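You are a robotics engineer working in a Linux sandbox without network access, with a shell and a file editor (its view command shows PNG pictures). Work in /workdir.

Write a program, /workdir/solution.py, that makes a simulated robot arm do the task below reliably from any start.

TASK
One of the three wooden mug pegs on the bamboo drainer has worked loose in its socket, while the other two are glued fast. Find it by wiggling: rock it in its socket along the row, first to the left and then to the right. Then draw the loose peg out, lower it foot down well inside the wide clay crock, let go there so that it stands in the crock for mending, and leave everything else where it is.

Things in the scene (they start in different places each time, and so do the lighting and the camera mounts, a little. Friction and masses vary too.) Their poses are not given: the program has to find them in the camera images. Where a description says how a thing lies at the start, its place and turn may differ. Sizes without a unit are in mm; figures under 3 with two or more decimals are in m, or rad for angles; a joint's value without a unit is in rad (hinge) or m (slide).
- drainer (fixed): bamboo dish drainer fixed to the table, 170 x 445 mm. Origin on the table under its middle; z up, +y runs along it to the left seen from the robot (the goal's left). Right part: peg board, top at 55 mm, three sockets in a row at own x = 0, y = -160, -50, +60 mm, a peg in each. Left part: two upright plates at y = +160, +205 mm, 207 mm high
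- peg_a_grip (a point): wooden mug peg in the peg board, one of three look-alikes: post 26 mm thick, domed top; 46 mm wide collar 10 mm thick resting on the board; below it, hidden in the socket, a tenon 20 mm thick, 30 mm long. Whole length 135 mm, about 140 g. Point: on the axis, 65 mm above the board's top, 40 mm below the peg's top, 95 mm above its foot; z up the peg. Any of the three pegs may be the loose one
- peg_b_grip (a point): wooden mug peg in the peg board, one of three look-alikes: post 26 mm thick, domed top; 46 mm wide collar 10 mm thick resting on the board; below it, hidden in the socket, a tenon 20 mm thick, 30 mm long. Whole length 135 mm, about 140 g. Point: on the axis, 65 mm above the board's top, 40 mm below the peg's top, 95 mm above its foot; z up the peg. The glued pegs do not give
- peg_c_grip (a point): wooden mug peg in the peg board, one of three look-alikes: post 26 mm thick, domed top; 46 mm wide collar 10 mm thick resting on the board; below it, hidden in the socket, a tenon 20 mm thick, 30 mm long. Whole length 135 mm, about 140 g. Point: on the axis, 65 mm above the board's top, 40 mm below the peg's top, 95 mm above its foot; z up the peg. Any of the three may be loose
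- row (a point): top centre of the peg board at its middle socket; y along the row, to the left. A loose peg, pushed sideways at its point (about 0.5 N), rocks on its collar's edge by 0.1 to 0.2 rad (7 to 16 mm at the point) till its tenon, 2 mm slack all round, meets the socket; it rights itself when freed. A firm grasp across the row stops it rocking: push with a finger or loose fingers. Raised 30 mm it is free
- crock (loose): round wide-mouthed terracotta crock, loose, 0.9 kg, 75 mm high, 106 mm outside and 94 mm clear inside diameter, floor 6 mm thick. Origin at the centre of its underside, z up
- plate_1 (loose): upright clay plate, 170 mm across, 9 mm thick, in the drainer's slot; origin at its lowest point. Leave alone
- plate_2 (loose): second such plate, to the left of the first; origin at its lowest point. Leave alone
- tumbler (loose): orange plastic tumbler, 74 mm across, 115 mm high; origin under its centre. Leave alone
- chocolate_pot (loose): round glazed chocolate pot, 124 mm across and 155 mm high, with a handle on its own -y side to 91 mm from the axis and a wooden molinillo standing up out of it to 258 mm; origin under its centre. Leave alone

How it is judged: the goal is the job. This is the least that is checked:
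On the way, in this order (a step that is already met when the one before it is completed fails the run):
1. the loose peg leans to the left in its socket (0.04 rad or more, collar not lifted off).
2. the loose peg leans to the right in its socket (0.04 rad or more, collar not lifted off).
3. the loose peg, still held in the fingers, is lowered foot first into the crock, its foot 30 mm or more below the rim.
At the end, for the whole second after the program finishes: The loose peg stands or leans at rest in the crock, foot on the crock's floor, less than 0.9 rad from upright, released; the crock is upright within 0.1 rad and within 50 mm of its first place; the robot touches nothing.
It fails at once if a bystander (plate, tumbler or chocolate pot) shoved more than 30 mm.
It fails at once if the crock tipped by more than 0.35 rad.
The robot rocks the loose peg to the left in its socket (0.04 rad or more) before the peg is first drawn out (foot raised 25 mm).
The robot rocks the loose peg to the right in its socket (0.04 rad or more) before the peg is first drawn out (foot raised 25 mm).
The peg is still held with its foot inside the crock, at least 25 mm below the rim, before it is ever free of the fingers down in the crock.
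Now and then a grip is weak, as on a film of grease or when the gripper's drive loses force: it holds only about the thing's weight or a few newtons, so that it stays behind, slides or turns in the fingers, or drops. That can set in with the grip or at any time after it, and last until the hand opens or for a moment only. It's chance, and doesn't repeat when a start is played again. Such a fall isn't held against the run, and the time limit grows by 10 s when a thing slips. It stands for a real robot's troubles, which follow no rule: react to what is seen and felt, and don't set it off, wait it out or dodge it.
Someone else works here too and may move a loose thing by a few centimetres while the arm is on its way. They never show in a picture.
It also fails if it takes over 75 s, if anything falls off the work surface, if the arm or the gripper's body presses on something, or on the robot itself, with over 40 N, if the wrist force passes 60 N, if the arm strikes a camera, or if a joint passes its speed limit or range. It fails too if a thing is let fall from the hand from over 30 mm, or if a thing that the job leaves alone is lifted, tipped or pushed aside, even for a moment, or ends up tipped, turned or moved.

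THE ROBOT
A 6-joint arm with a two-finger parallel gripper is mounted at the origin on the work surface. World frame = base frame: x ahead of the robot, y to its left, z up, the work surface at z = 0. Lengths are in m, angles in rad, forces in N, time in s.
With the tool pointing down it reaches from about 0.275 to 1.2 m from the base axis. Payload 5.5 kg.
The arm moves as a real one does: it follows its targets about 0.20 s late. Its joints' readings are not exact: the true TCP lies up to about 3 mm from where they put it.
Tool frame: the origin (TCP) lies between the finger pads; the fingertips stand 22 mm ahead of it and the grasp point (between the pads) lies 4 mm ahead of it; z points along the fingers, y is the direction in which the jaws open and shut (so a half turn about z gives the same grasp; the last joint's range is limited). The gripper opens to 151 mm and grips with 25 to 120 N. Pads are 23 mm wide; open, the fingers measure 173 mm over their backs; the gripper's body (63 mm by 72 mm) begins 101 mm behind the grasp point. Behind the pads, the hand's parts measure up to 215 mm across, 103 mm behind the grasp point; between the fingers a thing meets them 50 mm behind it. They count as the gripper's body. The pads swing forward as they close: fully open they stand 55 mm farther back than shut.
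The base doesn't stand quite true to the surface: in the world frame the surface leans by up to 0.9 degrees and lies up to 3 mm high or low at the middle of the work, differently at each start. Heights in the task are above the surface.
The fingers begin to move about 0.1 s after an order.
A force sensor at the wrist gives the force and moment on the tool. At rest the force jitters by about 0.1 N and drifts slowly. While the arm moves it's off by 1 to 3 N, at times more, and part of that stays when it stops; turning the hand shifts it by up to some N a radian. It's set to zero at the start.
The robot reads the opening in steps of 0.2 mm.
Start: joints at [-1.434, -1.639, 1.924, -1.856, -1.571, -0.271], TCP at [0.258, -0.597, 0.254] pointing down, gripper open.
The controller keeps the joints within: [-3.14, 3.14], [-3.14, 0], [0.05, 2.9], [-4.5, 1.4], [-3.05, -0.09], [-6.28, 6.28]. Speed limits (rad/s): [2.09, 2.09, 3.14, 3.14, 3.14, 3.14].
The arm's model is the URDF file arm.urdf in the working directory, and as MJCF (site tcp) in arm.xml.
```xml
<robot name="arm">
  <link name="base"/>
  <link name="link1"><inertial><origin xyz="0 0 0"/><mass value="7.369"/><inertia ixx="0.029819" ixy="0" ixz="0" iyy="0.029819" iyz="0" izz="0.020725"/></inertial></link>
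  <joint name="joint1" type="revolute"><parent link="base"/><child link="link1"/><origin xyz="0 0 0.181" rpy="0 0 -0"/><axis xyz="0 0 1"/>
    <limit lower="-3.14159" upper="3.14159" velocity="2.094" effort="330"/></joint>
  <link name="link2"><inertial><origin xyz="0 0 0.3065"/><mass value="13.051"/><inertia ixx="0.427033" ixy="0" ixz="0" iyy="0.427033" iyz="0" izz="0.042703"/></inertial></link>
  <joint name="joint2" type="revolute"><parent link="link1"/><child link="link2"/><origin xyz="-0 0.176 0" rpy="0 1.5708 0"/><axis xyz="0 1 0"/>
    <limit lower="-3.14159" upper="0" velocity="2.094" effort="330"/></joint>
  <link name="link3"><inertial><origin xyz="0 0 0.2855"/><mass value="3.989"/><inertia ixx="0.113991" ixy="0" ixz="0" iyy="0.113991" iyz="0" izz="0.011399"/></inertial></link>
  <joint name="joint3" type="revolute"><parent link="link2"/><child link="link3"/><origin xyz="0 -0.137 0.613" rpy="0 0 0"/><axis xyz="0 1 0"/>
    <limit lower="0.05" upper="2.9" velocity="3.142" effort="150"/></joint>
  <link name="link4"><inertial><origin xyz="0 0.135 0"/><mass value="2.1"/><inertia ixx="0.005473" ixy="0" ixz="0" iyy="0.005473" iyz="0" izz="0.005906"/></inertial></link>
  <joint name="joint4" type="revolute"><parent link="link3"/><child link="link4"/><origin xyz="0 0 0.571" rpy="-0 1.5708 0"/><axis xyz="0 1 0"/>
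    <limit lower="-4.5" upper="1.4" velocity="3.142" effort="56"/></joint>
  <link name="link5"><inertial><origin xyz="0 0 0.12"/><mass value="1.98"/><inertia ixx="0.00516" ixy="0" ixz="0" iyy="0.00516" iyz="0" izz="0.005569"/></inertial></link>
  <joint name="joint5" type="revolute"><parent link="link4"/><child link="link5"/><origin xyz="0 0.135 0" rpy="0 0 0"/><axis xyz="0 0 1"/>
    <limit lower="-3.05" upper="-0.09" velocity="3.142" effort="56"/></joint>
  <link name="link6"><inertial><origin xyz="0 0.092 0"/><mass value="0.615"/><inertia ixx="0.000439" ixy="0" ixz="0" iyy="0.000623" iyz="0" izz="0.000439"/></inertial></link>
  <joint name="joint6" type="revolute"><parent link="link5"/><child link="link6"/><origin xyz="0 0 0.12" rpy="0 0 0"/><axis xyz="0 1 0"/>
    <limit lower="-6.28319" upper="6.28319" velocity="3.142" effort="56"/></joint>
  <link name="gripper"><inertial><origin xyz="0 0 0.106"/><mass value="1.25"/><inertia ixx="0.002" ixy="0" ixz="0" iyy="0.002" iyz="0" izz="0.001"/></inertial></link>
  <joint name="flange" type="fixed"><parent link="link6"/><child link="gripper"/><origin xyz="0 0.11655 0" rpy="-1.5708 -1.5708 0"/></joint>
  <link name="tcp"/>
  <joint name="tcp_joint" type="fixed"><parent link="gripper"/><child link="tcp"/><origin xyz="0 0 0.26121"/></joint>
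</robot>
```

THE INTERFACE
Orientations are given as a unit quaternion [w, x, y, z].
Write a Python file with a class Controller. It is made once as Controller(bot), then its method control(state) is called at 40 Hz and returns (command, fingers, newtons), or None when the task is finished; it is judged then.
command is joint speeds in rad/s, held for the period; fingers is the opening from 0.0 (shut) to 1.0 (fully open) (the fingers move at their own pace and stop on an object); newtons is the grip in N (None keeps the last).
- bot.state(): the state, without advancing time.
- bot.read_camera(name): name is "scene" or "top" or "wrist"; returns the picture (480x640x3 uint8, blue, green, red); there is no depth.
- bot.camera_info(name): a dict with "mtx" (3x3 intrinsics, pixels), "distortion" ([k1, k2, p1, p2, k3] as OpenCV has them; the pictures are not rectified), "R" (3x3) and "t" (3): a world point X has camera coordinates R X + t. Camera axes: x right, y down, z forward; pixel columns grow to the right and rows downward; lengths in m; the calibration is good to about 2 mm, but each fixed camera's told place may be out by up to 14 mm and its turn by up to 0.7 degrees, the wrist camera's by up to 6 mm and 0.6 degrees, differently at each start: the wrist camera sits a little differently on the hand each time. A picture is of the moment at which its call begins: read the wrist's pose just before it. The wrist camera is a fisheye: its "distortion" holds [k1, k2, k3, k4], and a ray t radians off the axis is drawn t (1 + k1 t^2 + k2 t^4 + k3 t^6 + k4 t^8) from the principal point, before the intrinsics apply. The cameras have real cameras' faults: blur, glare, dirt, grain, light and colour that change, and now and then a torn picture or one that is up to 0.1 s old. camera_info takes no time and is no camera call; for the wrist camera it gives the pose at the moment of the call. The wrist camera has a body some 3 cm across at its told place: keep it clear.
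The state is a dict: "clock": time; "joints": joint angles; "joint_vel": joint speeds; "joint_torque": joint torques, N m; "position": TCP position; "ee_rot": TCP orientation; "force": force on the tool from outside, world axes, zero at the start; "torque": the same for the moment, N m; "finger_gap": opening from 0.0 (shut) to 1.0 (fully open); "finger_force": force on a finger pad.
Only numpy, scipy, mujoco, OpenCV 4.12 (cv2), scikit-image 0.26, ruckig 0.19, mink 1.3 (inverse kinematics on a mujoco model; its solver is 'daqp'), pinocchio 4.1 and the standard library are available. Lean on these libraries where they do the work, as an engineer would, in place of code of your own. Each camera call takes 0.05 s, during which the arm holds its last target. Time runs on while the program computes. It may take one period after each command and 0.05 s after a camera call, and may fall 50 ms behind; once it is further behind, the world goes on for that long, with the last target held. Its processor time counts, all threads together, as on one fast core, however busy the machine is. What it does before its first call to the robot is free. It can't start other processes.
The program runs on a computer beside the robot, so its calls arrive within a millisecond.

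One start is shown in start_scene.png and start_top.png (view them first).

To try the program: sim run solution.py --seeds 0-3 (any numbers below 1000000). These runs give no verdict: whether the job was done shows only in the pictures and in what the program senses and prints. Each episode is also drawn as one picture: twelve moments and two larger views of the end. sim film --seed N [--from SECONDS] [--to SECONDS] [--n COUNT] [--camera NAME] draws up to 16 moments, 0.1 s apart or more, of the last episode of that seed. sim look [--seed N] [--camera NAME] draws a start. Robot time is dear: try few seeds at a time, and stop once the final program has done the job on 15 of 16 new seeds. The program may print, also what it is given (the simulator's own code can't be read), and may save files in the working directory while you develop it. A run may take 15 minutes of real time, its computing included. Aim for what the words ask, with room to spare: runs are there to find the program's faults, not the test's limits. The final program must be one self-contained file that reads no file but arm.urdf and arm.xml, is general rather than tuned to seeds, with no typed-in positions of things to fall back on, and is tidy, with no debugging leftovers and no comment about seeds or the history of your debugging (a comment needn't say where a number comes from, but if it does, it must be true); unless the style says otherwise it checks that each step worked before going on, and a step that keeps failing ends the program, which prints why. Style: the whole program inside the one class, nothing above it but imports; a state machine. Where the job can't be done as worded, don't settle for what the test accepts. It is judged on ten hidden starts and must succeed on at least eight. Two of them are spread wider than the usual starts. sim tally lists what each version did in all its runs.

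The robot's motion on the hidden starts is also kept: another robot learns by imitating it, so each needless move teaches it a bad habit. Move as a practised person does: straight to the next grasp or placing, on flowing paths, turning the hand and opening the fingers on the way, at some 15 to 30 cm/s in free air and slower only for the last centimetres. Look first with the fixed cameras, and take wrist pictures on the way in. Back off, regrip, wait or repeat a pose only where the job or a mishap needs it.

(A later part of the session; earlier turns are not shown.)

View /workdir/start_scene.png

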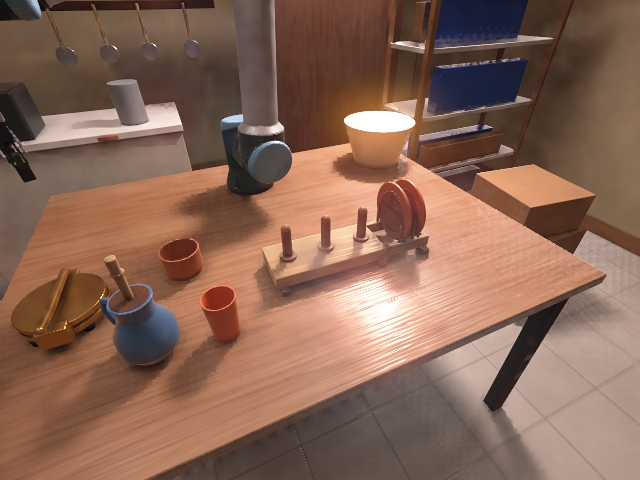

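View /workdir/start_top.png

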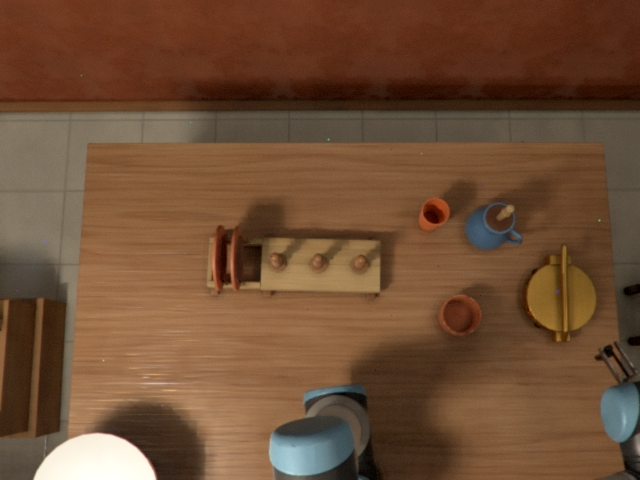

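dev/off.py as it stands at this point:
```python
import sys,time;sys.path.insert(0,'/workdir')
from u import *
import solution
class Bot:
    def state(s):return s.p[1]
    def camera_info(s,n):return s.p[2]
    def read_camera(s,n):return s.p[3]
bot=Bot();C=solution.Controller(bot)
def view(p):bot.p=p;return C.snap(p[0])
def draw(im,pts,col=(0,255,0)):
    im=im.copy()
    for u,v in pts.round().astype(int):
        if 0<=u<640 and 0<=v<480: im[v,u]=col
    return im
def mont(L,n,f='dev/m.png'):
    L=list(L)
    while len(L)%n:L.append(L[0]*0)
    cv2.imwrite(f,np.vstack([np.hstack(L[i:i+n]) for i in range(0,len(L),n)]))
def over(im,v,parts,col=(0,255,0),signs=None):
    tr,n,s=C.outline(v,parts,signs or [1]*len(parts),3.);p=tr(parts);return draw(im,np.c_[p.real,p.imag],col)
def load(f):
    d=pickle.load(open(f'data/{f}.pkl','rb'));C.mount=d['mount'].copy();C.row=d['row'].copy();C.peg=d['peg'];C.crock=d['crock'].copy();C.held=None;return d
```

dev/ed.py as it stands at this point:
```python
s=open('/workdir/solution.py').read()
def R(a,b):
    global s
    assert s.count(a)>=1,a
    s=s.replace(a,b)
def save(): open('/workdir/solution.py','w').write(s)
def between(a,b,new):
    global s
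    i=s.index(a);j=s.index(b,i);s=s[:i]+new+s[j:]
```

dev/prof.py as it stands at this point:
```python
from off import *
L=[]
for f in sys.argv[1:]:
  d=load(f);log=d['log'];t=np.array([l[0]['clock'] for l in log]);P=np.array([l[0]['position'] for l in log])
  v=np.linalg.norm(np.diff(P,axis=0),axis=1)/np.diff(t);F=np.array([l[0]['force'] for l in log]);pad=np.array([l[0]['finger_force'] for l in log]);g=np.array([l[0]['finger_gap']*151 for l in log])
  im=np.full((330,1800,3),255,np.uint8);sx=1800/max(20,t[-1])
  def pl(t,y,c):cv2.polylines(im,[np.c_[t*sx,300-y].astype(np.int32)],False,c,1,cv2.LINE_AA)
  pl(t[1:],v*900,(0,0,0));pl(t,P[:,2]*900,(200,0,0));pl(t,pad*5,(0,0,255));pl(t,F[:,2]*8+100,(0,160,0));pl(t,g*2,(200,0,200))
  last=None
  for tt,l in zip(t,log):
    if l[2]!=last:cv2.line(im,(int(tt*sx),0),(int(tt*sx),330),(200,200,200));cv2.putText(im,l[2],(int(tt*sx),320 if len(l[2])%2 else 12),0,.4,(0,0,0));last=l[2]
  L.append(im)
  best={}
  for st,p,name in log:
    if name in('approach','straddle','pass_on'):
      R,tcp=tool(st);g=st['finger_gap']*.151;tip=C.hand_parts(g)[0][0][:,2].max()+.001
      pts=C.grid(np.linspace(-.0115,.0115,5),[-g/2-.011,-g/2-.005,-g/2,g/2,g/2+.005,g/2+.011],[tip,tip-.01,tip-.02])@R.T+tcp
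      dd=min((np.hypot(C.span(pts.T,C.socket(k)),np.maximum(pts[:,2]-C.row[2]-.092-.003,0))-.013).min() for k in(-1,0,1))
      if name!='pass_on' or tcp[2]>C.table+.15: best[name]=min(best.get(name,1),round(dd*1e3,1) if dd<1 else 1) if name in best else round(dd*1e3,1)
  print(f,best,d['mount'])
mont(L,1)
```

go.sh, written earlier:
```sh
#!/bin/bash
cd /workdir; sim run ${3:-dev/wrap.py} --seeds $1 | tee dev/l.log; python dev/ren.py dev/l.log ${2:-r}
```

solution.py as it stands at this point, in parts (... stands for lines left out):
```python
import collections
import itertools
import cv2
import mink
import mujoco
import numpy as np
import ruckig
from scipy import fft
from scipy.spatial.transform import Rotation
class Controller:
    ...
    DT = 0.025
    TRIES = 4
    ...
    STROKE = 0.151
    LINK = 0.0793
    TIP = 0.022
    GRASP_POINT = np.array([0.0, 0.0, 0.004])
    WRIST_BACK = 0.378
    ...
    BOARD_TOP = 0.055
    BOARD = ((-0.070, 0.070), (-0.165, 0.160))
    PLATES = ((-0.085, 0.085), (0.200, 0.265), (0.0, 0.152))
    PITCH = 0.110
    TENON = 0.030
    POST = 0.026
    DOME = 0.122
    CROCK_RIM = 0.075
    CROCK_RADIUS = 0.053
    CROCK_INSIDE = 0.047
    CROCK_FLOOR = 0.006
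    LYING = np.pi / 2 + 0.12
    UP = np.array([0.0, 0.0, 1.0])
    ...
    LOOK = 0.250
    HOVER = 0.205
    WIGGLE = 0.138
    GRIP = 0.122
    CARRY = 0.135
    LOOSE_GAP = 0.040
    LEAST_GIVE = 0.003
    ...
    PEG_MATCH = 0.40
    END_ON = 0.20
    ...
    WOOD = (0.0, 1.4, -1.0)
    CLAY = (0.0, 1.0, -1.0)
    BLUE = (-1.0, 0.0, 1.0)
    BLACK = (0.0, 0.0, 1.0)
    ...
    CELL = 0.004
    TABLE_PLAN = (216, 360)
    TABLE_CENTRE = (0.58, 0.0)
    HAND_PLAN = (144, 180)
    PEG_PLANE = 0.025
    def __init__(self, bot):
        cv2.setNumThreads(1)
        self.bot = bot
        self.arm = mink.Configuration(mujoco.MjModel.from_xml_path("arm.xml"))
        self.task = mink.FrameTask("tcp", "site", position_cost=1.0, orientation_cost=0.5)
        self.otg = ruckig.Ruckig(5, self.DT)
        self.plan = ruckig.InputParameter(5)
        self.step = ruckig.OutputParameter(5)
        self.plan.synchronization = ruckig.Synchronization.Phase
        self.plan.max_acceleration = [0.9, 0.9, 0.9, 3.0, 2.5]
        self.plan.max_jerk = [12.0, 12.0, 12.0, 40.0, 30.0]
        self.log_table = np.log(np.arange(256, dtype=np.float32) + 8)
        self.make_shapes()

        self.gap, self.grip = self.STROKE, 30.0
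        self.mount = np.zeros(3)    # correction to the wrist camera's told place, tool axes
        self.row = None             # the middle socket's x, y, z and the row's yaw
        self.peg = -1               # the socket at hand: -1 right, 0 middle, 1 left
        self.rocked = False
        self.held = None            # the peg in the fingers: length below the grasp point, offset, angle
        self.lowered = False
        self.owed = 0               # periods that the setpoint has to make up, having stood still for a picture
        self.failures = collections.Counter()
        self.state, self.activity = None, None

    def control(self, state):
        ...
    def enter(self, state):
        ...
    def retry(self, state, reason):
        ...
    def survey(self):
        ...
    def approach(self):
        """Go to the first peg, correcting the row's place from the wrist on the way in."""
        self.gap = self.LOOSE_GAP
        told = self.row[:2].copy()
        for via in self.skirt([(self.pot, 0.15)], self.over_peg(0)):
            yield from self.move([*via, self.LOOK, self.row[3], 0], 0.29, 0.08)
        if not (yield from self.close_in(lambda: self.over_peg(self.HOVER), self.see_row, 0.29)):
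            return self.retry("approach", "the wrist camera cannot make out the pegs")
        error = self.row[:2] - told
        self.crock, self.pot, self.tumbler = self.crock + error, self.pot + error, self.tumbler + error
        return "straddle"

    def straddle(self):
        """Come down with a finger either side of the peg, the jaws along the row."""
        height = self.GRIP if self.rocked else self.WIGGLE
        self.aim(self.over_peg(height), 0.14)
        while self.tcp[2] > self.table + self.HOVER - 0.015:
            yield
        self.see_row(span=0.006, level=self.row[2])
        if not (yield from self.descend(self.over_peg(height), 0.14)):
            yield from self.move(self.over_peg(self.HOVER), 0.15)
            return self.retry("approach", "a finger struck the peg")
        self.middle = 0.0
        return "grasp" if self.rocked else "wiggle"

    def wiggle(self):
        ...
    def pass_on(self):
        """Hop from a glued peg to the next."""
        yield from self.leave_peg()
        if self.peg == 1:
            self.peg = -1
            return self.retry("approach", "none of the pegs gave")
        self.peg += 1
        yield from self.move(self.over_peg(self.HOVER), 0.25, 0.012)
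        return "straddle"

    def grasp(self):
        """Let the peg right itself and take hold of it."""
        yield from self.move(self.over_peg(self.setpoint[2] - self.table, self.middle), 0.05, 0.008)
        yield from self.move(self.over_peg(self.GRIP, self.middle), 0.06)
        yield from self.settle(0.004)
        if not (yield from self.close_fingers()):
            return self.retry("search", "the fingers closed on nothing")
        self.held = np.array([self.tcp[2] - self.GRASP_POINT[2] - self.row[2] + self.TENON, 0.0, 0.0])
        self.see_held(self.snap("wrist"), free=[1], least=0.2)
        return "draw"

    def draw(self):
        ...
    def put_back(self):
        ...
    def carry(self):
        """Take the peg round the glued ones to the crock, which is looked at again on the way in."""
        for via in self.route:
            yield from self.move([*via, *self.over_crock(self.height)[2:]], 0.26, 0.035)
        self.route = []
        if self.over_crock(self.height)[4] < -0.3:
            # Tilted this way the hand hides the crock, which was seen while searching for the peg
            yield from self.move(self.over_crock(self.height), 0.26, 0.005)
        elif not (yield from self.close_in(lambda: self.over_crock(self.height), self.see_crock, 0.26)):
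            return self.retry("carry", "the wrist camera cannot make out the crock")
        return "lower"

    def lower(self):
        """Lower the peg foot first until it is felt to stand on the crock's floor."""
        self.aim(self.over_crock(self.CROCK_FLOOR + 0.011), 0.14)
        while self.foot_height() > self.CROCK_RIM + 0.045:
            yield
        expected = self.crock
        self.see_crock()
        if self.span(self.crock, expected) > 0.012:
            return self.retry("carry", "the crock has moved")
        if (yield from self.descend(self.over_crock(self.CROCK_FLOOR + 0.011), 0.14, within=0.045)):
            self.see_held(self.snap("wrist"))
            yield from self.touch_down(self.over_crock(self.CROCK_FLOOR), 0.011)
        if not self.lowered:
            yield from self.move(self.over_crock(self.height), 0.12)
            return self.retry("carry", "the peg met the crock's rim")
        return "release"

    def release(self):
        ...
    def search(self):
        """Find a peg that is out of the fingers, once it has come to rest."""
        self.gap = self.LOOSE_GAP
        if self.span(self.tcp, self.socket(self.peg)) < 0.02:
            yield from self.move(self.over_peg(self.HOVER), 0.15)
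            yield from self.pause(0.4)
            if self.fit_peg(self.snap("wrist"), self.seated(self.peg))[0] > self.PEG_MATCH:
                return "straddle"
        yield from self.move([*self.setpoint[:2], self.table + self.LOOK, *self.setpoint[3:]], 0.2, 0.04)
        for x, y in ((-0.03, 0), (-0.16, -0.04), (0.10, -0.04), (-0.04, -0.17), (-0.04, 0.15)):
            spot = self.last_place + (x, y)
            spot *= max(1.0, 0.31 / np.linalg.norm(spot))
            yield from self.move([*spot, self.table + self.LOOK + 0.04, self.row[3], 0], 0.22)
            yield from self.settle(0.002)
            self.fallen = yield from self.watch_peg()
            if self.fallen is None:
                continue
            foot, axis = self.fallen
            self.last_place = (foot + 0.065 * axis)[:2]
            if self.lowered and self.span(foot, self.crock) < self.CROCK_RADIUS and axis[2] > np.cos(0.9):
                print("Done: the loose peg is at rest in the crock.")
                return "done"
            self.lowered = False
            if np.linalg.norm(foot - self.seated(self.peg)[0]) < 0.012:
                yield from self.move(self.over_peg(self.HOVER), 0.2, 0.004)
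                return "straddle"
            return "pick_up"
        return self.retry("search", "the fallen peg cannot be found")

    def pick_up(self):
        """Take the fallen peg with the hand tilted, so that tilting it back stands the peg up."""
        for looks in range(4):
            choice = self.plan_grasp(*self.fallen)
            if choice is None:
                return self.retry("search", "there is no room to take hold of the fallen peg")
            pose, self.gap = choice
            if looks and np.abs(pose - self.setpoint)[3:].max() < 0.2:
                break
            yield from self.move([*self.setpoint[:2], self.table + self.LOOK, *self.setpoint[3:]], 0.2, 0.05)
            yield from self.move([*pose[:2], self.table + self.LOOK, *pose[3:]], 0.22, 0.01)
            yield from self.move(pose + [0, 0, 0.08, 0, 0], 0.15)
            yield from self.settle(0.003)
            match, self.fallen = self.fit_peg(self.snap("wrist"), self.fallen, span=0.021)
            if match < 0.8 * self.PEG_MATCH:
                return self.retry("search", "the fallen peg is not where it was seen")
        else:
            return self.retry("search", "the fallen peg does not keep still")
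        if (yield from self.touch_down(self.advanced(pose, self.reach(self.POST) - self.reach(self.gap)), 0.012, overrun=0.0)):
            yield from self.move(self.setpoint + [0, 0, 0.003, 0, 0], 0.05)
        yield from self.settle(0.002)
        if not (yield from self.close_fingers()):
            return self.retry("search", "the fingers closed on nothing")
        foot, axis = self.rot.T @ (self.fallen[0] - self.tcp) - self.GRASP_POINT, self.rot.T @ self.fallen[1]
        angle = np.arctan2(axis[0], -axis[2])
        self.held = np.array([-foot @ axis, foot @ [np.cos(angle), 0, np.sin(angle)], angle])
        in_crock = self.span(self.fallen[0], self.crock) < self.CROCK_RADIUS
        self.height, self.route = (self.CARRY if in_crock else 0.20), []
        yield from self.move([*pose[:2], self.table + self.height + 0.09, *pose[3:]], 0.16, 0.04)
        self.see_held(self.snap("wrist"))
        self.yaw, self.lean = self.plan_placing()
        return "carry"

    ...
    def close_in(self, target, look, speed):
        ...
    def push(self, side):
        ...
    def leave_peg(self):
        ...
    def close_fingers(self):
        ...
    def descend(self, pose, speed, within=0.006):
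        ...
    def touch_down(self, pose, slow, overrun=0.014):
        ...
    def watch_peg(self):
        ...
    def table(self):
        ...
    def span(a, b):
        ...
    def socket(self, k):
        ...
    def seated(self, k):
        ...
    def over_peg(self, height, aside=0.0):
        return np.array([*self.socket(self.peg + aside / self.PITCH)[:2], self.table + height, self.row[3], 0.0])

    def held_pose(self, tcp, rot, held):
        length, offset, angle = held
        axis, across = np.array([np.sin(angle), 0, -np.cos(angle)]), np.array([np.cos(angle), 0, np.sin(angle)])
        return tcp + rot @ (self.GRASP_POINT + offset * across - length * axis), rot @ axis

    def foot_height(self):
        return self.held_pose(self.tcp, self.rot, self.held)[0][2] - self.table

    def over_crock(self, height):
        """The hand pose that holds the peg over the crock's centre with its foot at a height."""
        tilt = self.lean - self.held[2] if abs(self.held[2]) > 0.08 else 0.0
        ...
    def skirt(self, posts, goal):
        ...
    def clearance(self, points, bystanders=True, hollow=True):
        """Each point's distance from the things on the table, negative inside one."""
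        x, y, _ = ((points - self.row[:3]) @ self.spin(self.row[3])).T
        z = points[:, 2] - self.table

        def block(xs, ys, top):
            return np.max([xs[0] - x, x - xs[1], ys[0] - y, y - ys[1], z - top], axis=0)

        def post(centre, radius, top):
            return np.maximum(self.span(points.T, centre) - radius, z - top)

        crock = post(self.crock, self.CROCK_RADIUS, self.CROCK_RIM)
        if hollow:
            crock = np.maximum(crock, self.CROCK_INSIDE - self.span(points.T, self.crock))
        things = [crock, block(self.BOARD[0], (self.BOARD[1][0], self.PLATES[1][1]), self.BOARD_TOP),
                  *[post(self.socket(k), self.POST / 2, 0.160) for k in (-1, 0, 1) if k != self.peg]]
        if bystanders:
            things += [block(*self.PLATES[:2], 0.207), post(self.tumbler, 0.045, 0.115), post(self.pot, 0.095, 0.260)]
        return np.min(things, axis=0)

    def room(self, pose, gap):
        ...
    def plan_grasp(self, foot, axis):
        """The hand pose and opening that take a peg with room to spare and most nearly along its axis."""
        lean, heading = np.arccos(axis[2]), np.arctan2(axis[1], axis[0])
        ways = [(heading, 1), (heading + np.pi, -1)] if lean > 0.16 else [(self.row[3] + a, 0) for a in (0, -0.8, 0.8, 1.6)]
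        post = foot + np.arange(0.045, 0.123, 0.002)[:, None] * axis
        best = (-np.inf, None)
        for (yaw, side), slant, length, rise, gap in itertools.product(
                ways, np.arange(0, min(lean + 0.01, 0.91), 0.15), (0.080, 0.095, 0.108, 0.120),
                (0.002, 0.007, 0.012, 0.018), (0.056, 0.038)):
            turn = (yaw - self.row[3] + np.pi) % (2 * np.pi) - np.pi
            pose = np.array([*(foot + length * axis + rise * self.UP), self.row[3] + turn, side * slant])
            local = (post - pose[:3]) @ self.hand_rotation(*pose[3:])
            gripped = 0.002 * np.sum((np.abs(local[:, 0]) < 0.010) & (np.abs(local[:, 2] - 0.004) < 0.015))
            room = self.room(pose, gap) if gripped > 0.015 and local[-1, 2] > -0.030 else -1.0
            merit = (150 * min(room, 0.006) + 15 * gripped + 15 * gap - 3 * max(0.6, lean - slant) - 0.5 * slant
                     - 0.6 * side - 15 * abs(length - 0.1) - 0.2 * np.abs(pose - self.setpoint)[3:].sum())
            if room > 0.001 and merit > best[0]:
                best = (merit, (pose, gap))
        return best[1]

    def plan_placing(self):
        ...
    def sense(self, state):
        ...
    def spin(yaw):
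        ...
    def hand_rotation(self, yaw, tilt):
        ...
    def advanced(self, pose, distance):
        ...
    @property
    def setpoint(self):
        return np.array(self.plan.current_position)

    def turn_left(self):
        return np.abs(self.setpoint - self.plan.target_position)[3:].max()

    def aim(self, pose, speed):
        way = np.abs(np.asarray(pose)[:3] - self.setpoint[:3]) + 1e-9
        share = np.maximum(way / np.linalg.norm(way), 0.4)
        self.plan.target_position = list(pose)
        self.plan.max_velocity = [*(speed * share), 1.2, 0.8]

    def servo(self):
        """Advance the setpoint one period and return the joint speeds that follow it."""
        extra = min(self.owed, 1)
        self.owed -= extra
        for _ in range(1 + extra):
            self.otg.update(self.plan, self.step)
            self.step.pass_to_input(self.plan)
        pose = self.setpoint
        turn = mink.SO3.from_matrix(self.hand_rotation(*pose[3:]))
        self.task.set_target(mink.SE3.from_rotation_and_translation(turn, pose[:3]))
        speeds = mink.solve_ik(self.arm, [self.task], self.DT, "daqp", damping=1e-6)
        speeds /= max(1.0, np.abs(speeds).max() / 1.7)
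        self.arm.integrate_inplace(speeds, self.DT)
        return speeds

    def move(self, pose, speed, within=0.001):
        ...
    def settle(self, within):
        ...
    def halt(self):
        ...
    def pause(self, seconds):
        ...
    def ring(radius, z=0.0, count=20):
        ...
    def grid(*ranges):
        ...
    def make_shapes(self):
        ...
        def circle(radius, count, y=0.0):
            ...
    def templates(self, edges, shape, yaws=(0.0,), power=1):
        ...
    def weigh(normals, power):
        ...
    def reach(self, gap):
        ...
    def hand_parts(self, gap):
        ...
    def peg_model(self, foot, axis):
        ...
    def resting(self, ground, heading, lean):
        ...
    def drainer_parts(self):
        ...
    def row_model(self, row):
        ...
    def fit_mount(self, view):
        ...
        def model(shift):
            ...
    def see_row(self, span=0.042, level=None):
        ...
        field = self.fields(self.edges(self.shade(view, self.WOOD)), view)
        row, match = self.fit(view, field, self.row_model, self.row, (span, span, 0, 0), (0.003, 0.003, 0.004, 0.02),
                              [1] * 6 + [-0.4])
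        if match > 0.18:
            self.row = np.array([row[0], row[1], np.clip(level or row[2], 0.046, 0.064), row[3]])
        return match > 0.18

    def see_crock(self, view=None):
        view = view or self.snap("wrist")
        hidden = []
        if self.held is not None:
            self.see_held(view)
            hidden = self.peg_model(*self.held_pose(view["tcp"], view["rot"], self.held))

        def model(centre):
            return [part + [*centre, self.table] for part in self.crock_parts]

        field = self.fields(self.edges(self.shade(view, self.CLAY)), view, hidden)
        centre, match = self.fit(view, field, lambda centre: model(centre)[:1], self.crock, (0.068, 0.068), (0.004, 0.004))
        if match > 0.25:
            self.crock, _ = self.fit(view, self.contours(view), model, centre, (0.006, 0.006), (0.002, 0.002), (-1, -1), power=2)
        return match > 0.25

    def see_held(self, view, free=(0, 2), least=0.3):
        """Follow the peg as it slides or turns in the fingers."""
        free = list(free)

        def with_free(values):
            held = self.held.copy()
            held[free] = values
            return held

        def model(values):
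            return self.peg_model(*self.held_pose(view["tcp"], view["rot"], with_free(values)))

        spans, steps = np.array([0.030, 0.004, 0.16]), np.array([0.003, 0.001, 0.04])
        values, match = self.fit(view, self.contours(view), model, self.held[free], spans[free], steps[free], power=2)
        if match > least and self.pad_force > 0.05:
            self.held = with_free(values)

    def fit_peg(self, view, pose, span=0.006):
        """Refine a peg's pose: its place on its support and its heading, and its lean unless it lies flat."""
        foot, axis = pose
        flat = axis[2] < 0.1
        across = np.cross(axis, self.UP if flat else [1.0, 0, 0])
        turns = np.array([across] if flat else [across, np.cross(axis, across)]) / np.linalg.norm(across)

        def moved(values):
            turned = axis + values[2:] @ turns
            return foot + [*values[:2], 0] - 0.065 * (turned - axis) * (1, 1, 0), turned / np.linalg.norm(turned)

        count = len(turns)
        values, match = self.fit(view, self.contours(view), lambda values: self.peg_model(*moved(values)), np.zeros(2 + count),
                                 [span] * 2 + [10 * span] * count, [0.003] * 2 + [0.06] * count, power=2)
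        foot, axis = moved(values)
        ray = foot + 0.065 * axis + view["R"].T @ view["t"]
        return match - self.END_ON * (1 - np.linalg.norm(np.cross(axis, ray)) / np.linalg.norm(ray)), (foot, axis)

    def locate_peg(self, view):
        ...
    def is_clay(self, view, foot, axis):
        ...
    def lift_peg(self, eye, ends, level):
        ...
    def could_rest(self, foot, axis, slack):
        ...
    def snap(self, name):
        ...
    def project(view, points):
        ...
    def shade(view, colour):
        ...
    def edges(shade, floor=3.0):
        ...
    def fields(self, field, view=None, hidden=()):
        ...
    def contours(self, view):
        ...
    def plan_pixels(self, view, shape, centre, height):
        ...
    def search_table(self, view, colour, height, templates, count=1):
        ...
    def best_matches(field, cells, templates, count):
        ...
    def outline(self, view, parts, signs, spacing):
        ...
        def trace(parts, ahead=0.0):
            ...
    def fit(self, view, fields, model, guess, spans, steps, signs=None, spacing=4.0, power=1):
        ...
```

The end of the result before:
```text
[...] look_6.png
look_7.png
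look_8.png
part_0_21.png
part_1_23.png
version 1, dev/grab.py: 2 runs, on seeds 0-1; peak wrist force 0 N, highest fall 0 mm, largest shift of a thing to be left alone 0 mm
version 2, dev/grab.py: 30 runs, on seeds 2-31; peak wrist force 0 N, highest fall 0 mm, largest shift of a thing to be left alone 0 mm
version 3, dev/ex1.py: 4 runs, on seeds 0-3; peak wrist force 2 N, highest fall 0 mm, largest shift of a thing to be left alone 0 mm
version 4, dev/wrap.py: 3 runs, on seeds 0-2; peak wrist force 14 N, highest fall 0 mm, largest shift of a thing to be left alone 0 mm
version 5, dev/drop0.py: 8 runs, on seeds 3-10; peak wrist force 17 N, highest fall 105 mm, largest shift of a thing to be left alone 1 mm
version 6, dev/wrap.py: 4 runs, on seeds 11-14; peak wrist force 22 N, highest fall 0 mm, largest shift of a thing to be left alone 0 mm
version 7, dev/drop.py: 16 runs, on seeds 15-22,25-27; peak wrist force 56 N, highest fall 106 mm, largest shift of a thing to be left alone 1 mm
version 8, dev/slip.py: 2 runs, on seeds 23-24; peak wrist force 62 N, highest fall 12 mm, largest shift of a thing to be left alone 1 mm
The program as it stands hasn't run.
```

```bash
cd /workdir/dev && cp ../solution.py sol_v8.py && cat > h.py <<'E'
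from off import *
import time
for f in sys.argv[1:]:
  d=load(f);out=[]
  for p in d['pics']:
    if p[0]!='wrist' or p[4] not in('grasp','draw','carry','lower'):
      if p[4] in('search','release'):break
      continue
    v=view(p)
    if p[4]=='grasp':
      C.held=np.array([C.tcp[2]-.004-C.row[2]+.03,0,0]);C.see_held(v,free=[1],least=.2);base=C.held.copy();out.append('base %s'%(base*1e3).round(1));continue
    if C.pad_force<.05: break
    def model(x): return C.peg_model(*C.held_pose(v['tcp'],v['rot'],[x[0],base[1],x[1]]))
    r=[]
    for g,s in((0,.03),(.012,.015),(.039,.015),(.024,.027)):
      t=time.process_time();x,m=C.fit(v,C.contours(v),model,[base[0]+g,0],[s,.16],[.003,.04],power=2);r.append('%5.1f %5.2f m%.2f'%((x[0]-base[0])*1e3,x[1],m))
    out.append(p[4][:5].ljust(6)+' | '.join(r)+'  %.0fms pad %.0f'%((time.process_time()-t)*1e3,C.pad_force))
  print(f,*out,sep='\n  ')
E
cd /workdir; export OMP_NUM_THREADS=1 OPENBLAS_NUM_THREADS=1; python dev/h.py r11 r12 r13 r14 f15 f16 f17 f18 f19 f20 f21 f22 f24 f25 f26 f27
```

View /workdir/pics/part_1_23.png

```text
r11
  base [93.4 -0.5  0. ]
  draw    0.4 -0.01 m0.35 |   0.4 -0.01 m0.35 |  25.9  0.08 m0.23 |   0.8 -0.01 m0.34  7ms pad 30
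  carry   0.0 -0.01 m0.40 |   0.0 -0.01 m0.40 |  31.1  0.10 m0.28 |   0.4 -0.01 m0.40  7ms pad 20
  carry   0.0  0.01 m0.40 |  -0.8  0.01 m0.40 |  35.6  0.11 m0.29 |  -0.8  0.01 m0.40  7ms pad 20
  lower  -0.8  0.01 m0.44 |  -0.8  0.01 m0.45 |  33.0  0.10 m0.34 |  -0.8  0.01 m0.45  8ms pad 20
r12
  base [93.5 -2.8  0. ]
  draw    0.4 -0.02 m0.46 |   0.4 -0.02 m0.46 |  16.1  0.04 m0.29 |   0.0 -0.01 m0.45  8ms pad 30
  carry   0.0 -0.01 m0.43 |   0.0 -0.01 m0.43 |  18.4  0.06 m0.33 |   0.0 -0.01 m0.44  7ms pad 30
  carry   0.4 -0.02 m0.49 |   0.4 -0.02 m0.49 |  25.1  0.07 m0.33 |   0.4 -0.01 m0.48  7ms pad 30
  lower   0.4 -0.02 m0.50 |   0.4 -0.02 m0.50 |  22.9  0.06 m0.38 |   0.4 -0.01 m0.51  7ms pad 30
r13
  base [93.4 -1.8  0. ]
  draw    0.0  0.00 m0.41 |   0.0  0.00 m0.41 |  47.6  0.11 m0.22 |   0.0  0.00 m0.40  6ms pad 30
  carry   0.0 -0.01 m0.37 |   0.4 -0.01 m0.36 |  44.3  0.12 m0.18 |   0.4 -0.01 m0.36  4ms pad 30
  carry   0.0  0.00 m0.45 |   0.0  0.00 m0.45 |  21.8  0.08 m0.28 |   0.4  0.00 m0.46  4ms pad 30
  lower   0.0  0.01 m0.48 |   0.0  0.01 m0.49 |  40.5  0.12 m0.32 |   0.0  0.01 m0.49  5ms pad 30
r14
  base [93.5 -3.1  0. ]
  draw   -0.8 -0.01 m0.38 |  -0.4 -0.01 m0.39 |  23.6  0.07 m0.29 |  -0.4 -0.01 m0.39  5ms pad 30
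  carry  -1.1 -0.01 m0.34 |  -5.6 -0.04 m0.30 |  24.0  0.16 m0.28 |  -6.0 -0.04 m0.29  6ms pad 30
  carry   0.4 -0.01 m0.51 |   0.4 -0.01 m0.51 |  23.6  0.07 m0.41 |   0.4 -0.02 m0.51  5ms pad 30
  carry   0.4 -0.01 m0.48 |   0.4 -0.01 m0.48 |  19.9  0.06 m0.38 |  -0.4 -0.01 m0.48  6ms pad 30
  lower   0.4 -0.01 m0.47 |   0.4 -0.01 m0.47 |  24.4  0.07 m0.37 |  -0.4 -0.02 m0.47  4ms pad 30
f15
  base [93.5 -0.6  0. ]
  draw    0.0  0.00 m0.49 |   0.0  0.00 m0.49 |  22.9  0.07 m0.32 |   0.0  0.01 m0.50  5ms pad 30
f16
  base [93.4 -3.   0. ]
  draw   -0.4  0.01 m0.38 |  -0.4  0.01 m0.38 |  16.9  0.07 m0.28 |  -0.4  0.00 m0.37  6ms pad 30
f17
  base [93.5 -0.9  0. ]
  draw   -0.4 -0.01 m0.42 |  -0.4 -0.01 m0.42 |  53.6  0.12 m0.23 |   0.0 -0.01 m0.41  5ms pad 30
f18
  base [93.5  4.   0. ]
  draw   -4.1  0.07 m0.35 |  -4.1  0.07 m0.37 |  21.0  0.15 m0.29 |  -4.1  0.07 m0.37  5ms pad 30
  carry -11.2  0.03 m0.44 |  -1.9  0.07 m0.40 |  16.1  0.12 m0.36 |  -1.9  0.07 m0.40  5ms pad 30
  carry -11.6  0.04 m0.49 |  -2.3  0.07 m0.40 |  36.4  0.17 m0.28 |  -2.3  0.07 m0.40  4ms pad 30
f19
  base [94.1  2.9  0. ]
  draw  -10.1  0.01 m0.39 |  -2.6  0.05 m0.31 |  26.6  0.11 m0.28 |  -2.6  0.05 m0.31  5ms pad 30
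f20
  base [94.2 -0.6  0. ]
  draw   -1.1 -0.01 m0.46 |  -1.1 -0.01 m0.46 |  31.1  0.09 m0.34 |  -1.5 -0.01 m0.45  5ms pad 30
  carry  -1.1 -0.01 m0.43 |  -1.1 -0.01 m0.43 |  24.4  0.07 m0.34 |  -1.1 -0.01 m0.44  6ms pad 30
  carry  -2.6  0.03 m0.34 |  -2.6  0.03 m0.34 |  25.5  0.09 m0.32 |  -2.6  0.03 m0.35  5ms pad 30
f21
  base [94.2 -2.   0. ]
  draw    0.0  0.00 m0.38 |   0.0  0.00 m0.38 |  48.8  0.12 m0.36 |   0.0 -0.01 m0.40  5ms pad 30
  carry   0.0 -0.01 m0.43 |   0.0 -0.01 m0.43 |  48.4  0.12 m0.35 |   0.4 -0.01 m0.42  4ms pad 30
  carry  -0.8  0.01 m0.37 |  -1.1  0.01 m0.38 |  48.4  0.13 m0.31 |  -1.1  0.01 m0.38  8ms pad 30
f22
  base [93.5 -1.6  0. ]
  draw   -2.3  0.00 m0.41 |  -2.3  0.00 m0.41 |  18.4  0.07 m0.31 |  -2.2  0.00 m0.41  4ms pad 30
f24
  base [94.1 -0.8  0. ]
  draw   16.5 -0.02 m0.46 |  16.5 -0.02 m0.46 |  16.1 -0.03 m0.47 |  16.5 -0.02 m0.46  5ms pad 0
  base [94.  -1.1  0. ]
  draw   -2.3 -0.02 m0.45 |  -2.6 -0.01 m0.48 |  49.5  0.10 m0.41 |  -2.6 -0.01 m0.48  4ms pad 30
  carry  36.7  0.00 m0.47 |  37.1 -0.03 m0.43 |  36.7  0.00 m0.46 |  36.8  0.00 m0.46  5ms pad 31
  carry  37.5  0.00 m0.49 |  37.1  0.00 m0.47 |  36.7  0.00 m0.48 |  36.8  0.00 m0.48  5ms pad 31
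  lower  37.1  0.00 m0.51 |  37.1  0.00 m0.49 |  36.4  0.00 m0.50 |  36.4  0.00 m0.50  4ms pad 31
  lower  36.4  0.00 m0.52 |  36.0  0.00 m0.50 |  36.4  0.00 m0.52 |  36.4  0.00 m0.52  5ms pad 31
f25
  base [94.1 -0.4  0. ]
  draw   -0.4  0.01 m0.47 |  -0.4  0.01 m0.45 |  20.6  0.08 m0.33 |  -0.4  0.01 m0.45  5ms pad 30
  carry  -0.8  0.01 m0.49 |  -0.4  0.01 m0.48 |  16.9  0.07 m0.37 |  -0.4  0.01 m0.48  5ms pad 30
  carry   0.4  0.00 m0.50 |   0.4  0.00 m0.50 |  19.1  0.07 m0.44 |   0.0  0.00 m0.49  5ms pad 30
f26
  base [94.1 -1.2  0. ]
  draw    0.0 -0.01 m0.31 |   0.4 -0.01 m0.32 |  45.8  0.12 m0.23 |   0.4 -0.01 m0.32  6ms pad 30
  carry   0.4 -0.01 m0.36 |  -0.8 -0.01 m0.37 |  23.6  0.07 m0.26 |  -0.7 -0.01 m0.37  5ms pad 30
  carry   1.1  0.00 m0.50 |   1.1  0.00 m0.50 |  24.4  0.08 m0.37 |   0.8  0.01 m0.49  4ms pad 30
f27
  base [94.1 -1.8  0. ]
  draw   -1.1 -0.01 m0.44 |  -1.1 -0.01 m0.44 |  51.8  0.13 m0.25 |  -1.1 -0.01 m0.44  6ms pad 30
```

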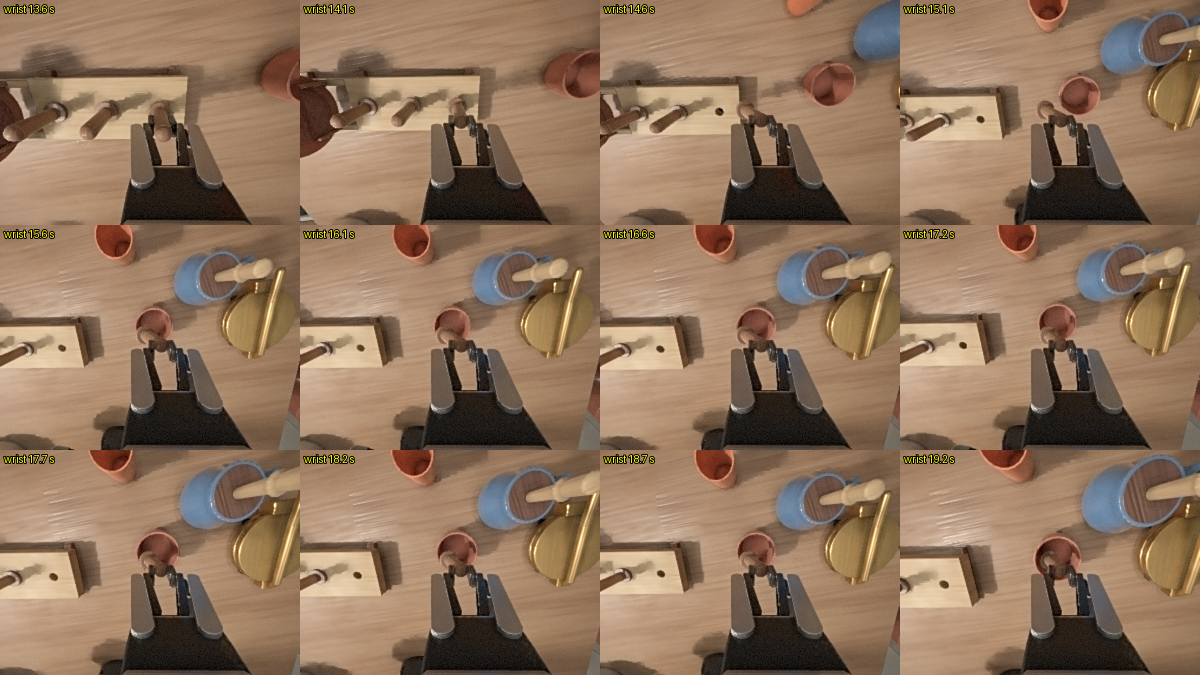

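```bash
cd /workdir; export OMP_NUM_THREADS=1 OPENBLAS_NUM_THREADS=1; cat > dev/g.py <<'E'
from off import *
for f in 'r11 r12 r13 r14 f18 f20 f21 f24 f25 f26 f27'.split():
  d=load(f);g=[l[0]['finger_gap']*151 for l in d['log'] if l[2] in('carry','lower') and l[0]['finger_force']>5]
  if g:print(f,np.percentile(g,[0,5,50,100]).round(1))
E
python dev/g.py
cd dev; python - <<'E'
from ed import R,save,between
R('''        self.plan.synchronization = ruckig.Synchronization.Phase
''','')
between('    def aim(self, pose, speed):','    def servo(self):','''    def aim(self, pose, speed):
        """Head straight for a pose; going mostly up or down, the hand lines up with it first."""
        way = np.abs(np.asarray(pose)[:3] - self.setpoint[:3]) + 1e-9
        share = np.maximum(way / np.linalg.norm(way), 0.4)
        self.plan.synchronization = ruckig.Synchronization.No if share[2] > 0.85 else ruckig.Synchronization.Phase
        self.plan.target_position = list(pose)
        self.plan.max_velocity = [*(speed * share), 1.2, 0.8]

''')
R('''        height = self.GRIP if self.rocked else self.WIGGLE
''','''        height = self.GRIP if self.rocked else self.WIGGLE
        while self.span(self.setpoint, self.over_peg(0)) > 0.010:
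            yield from self.move(self.over_peg(self.HOVER), 0.25, 0.010)
''')
R('''        self.peg += 1
        yield from self.move(self.over_peg(self.HOVER), 0.25, 0.012)
''','''        self.peg += 1
''')
R('''        while self.span(self.setpoint, self.over_peg(0)) > 0.010:
            yield from self.move(self.over_peg(self.HOVER), 0.25, 0.010)
''','''        yield from self.move(self.over_peg(self.HOVER), 0.25, 0.010)
''')
R('''                yield from self.move(self.over_peg(self.HOVER), 0.2, 0.004)
                return "straddle"''','''                return "straddle"''')
R('''            yield from self.move(self.over_peg(self.HOVER), 0.15)
            return self.retry("approach", "a finger struck the peg")''','''            yield from self.move(self.over_peg(self.HOVER), 0.15)
            return self.retry("approach", "a finger struck the peg")''')
# in-hand model
R("# the peg in the fingers: length below the grasp point, offset, angle","# the peg in the fingers: length below the grasp point, offset, angle, swing")
R("self.row[2] + self.TENON, 0.0, 0.0])","self.row[2] + self.TENON, 0.0, 0.0, 0.0])")
R("np.sin(angle)], angle])","np.sin(angle)], angle, 0.0])")
between('        length, offset, angle = held','    def foot_height','''        length, offset, angle, swing = held
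        across = np.array([np.cos(angle), 0, np.sin(angle)])
        axis = np.cos(swing) * np.array([np.sin(angle), np.tan(swing), -np.cos(angle)])
        return tcp + rot @ (self.GRASP_POINT + offset * across - length * axis), rot @ axis

''')
between('    def see_held(self','    def fit_peg(self','''    def see_held(self, view, free=(0, 2), least=0.3):
        """Follow the peg as it slides down or turns in the fingers. Pinched by its dome, it can swing sideways too."""
        if self.opening < self.POST - 0.002:
            self.held[0], free = self.DOME + 0.016, (2, 3)
        free = list(free)

        def with_free(values):
            held = self.held.copy()
            held[free] = values
            return held

        def model(values):
            return self.peg_model(*self.held_pose(view["tcp"], view["rot"], with_free(values)))

        spans, steps = np.array([0.030, 0.004, 0.16, 0.40]), np.array([0.003, 0.001, 0.04, 0.04])
        values, match = self.fit(view, self.contours(view), model, self.held[free], spans[free], steps[free], power=2)
        if match > least and self.pad_force > 0.05:
            held = with_free(values)
            self.held = np.array([max(held[0], self.held[0]), *held[1:]])

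''')
R('''            yield from self.touch_down(self.over_crock(self.CROCK_FLOOR), 0.011)''','''            yield from self.touch_down(self.over_crock(self.CROCK_FLOOR), 0.011, overrun=0.05)''')
# tilted carry
between('        if self.over_crock(self.height)[4] < -0.3:','        return "lower"','''        if not (yield from self.close_in(lambda: self.over_crock(self.height), self.see_crock, 0.26)):
            return self.retry("carry", "the wrist camera cannot make out the crock")
''')
R('''    def see_crock(self, view=None):
''','''    def see_crock(self, view=None):
        """Update the crock's place. A tilted hand has it out of sight, and goes by the search for the peg."""
''')
R('''            self.see_held(view)
            hidden =''','''            self.see_held(view)
            if abs(self.over_crock(0)[4]) > 0.3:
                return True
            hidden =''')
# pot, yaws
R('''            things += [block(*self.PLATES[:2], 0.207), post(self.tumbler, 0.045, 0.115), post(self.pot, 0.095, 0.260)]''',
'''            things += [block(*self.PLATES[:2], 0.207), post(self.tumbler, 0.045, 0.115),
                       post(self.pot, 0.092, 0.155), post(self.pot, 0.050, 0.260)]''')
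R('''        ways = [(heading, 1), (heading + np.pi, -1)] if lean > 0.16 else [(self.row[3] + a, 0) for a in (0, -0.8, 0.8, 1.6)]
''','''        ways = [(heading, 1), (heading + np.pi, -1)] if lean > 0.16 else []
        ways += [(self.row[3] + turn, 0) for turn in (0, -0.8, 0.8, -1.6, 1.6)] if lean < 0.30 else []
''')
save()
E
cat /workdir/dev/sv.py; cat /workdir/dev/ren.py
```

```text
r11 [24.7 24.7 25.1 25.1]
r12 [24.7 24.7 24.7 24.7]
r13 [24.7 24.7 24.7 24.7]
r14 [24.7 24.7 24.7 24.7]
f18 [24.7 24.7 24.7 24.7]
f20 [24.7 24.7 24.7 24.7]
f21 [24.7 24.7 24.7 24.7]
f24 [23.5 23.5 23.5 23.5]
f25 [24.7 24.7 24.7 24.7]
f26 [24.7 24.7 24.7 24.7]
f27 [24.  24.  24.  24.7]
from off import *
L=[]
for f in sys.argv[2:]:
  d=load(f);W=[];last=None
  for p in d['pics']:
    if p[0]=='wrist' and p[4] in('search','pick_up','release','put_back') and(last is None or np.linalg.norm(p[1]['position']-last)>.01): W.append(p);last=p[1]['position']
  W=[cv2.resize(w[3],(480,360)) for w in W[:int(sys.argv[1])]]
  while len(W)%4:W.append(W[0]*0)
  L+=W
mont(L,4)
import re,os,sys
seed=None
for l in open(sys.argv[1]):
    m=re.match(r'seed (\d+)',l)
    if m: seed=int(m[1])
    m=re.search(r'(/workdir/data/g\S+pkl)',l)
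    if m: os.rename(m[1],'/workdir/data/%s%d.pkl'%(sys.argv[2],seed))
```

```bash
cd /workdir/dev; python - <<'E'
from ed import R,save,between
between('    def see_held(self','    def fit_peg(self','''    def see_held(self, view, free=(0, 2), least=0.3):
        """Follow the peg as it slides down or turns in the fingers. Pinched near its dome, it can swing sideways too."""
        guess, free = self.held.copy(), list(free)
        if self.opening < self.POST - 0.002:
            guess[0], free = self.DOME, [0, 2, 3]

        def with_free(values):
            held = guess.copy()
            held[free] = values
            return held

        def model(values):
            return self.peg_model(*self.held_pose(view["tcp"], view["rot"], with_free(values)))

        spans, steps = np.array([0.030, 0.004, 0.16, 0.40]), np.array([0.003, 0.001, 0.04, 0.05])
        values, match = self.fit(view, self.contours(view), model, guess[free], spans[free], steps[free], power=2)
        if match > least and self.pad_force > 0.05:
            held = with_free(values)
            self.held = np.array([max(held[0], self.held[0]), *held[1:]])

''')
save()
E
cat >> prof.py <<'E'
E
cd /workdir; dev/go.sh 21,24 r | grep -v -E "drawn"; export OMP_NUM_THREADS=1 OPENBLAS_NUM_THREADS=1; python dev/prof.py r21 r24
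```

```text
seed 21: ran (17.45 s, 0.12 s of it while the program computed)
  peaks (forces smoothed over 0.04 s; joint_speed as a share of its limit): {'wrist_N': 20.69, 'joint_speed': 0.29}
  printed:
      >0.00 survey
      >0.03 approach
        2.02 row [ 0.5081 -0.0168  0.0505 -0.175 ] 0.3
        2.30 row [ 0.5089 -0.0175  0.054  -0.1625] 0.28
      >2.30 straddle
        2.70 row [ 0.51   -0.0175  0.0575 -0.1675] 0.29
      >3.10 wiggle
        push -1 1 [7.5513 7.7628]
      >3.83 pass_on
      >4.33 straddle
        5.35 row [ 0.5119 -0.0168  0.0595 -0.18  ] 0.3
      >5.75 wiggle
        push 0 1 [ 6.3695 20.8123]
        push 0 -1 [ -5.7294 -22.0416]
      >9.40 grasp
        10.60 held [ 0.0942 -0.0024  0.      0.    ] 0.4 pad 29.8
      >10.60 draw
        11.07 held [ 0.0942 -0.0024  0.005   0.    ] 0.44 pad 29.9
      >11.18 carry
        12.55 held [ 0.0942 -0.0024  0.005   0.    ] 0.47 pad 29.9
        12.55 crock True [ 0.5004 -0.3688] 0.71
        12.95 held [ 0.0942 -0.0024  0.02    0.    ] 0.41 pad 29.9
        12.95 crock True [ 0.5014 -0.3698] 0.52
      >12.95 lower
        13.38 held [ 0.0942 -0.0024  0.005   0.    ] 0.48 pad 29.9
        13.38 crock True [ 0.5009 -0.3643] 0.49
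        13.80 held [ 0.0942 -0.0024  0.02    0.    ] 0.48 pad 29.9
        touch True 2.1 mm
      >14.88 release
        fit_peg (np.float64(0.7671916592872892), (array([ 0.502 , -0.3666,  0.0071]), array([0.0047, 0.0114, 0.9999])))
    Done: the middle peg was loose and stands in the crock.
      >16.10 done
    /workdir/data/g9741.pkl
seed 24: ran (21.95 s, 0.05 s of it while the program computed)
  peaks (forces smoothed over 0.04 s; joint_speed as a share of its limit): {'wrist_N': 15.06, 'joint_speed': 0.28}
  printed:
      >0.00 survey
      >0.03 approach
        2.20 row [0.6116 0.007  0.0545 0.0125] 0.38
        2.52 row [0.6124 0.0074 0.052  0.0125] 0.4
      >2.52 straddle
        3.12 row [0.6116 0.0066 0.0515 0.0125] 0.4
      >3.52 wiggle
        push -1 1 [5.9652 6.1653]
      >4.15 pass_on
      >4.60 straddle
        5.62 row [0.6124 0.0059 0.0505 0.01  ] 0.38
      >6.03 wiggle
        push 0 1 [6.7662 6.9685]
      >6.70 pass_on
      >7.20 straddle
        8.22 row [0.6131 0.0051 0.0485 0.01  ] 0.39
      >8.62 wiggle
        push 1 1 [ 7.566  22.0133]
        push 1 -1 [ -4.4653 -20.7118]
      >12.35 grasp
        13.55 held [ 0.0941 -0.0008  0.      0.    ] 0.4 pad 29.8
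      >13.55 draw
        14.03 held [ 0.0941 -0.0008 -0.015   0.    ] 0.47 pad 30.0
      >14.12 carry
        15.43 held [ 0.0941 -0.0008 -0.015   0.    ] 0.24 pad 30.0
        15.43 crock True [ 0.4184 -0.1904] 0.44
        15.78 held [ 0.0941 -0.0008 -0.015   0.    ] 0.24 pad 30.0
        15.78 crock True [ 0.4174 -0.1919] 0.47
      >15.78 lower
        16.20 held [ 0.1313 -0.0008  0.085   0.    ] 0.38 pad 30.0
        16.20 crock True [ 0.4159 -0.1921] 0.46
        16.38 held [ 0.1485 -0.0008  0.125   0.    ] 0.4 pad 30.0
        touch False -49.2 mm
      >19.35 release
        fit_peg (np.float64(0.5568150059223619), (array([ 0.4113, -0.1995, -0.0462]), array([-0.0072,  0.0521,  0.9986])))
    Done: the left peg was loose and stands in the crock.
      >20.60 done
    /workdir/data/g9742.pkl
2 run
r21 {'approach': np.float64(29.6), 'straddle': np.float64(5.8), 'pass_on': np.float64(6.9)} [-0.0021 -0.0011  0.0015]
r24 {'approach': np.float64(36.4), 'straddle': np.float64(4.6)} [-0.0044  0.0039 -0.0025]
```

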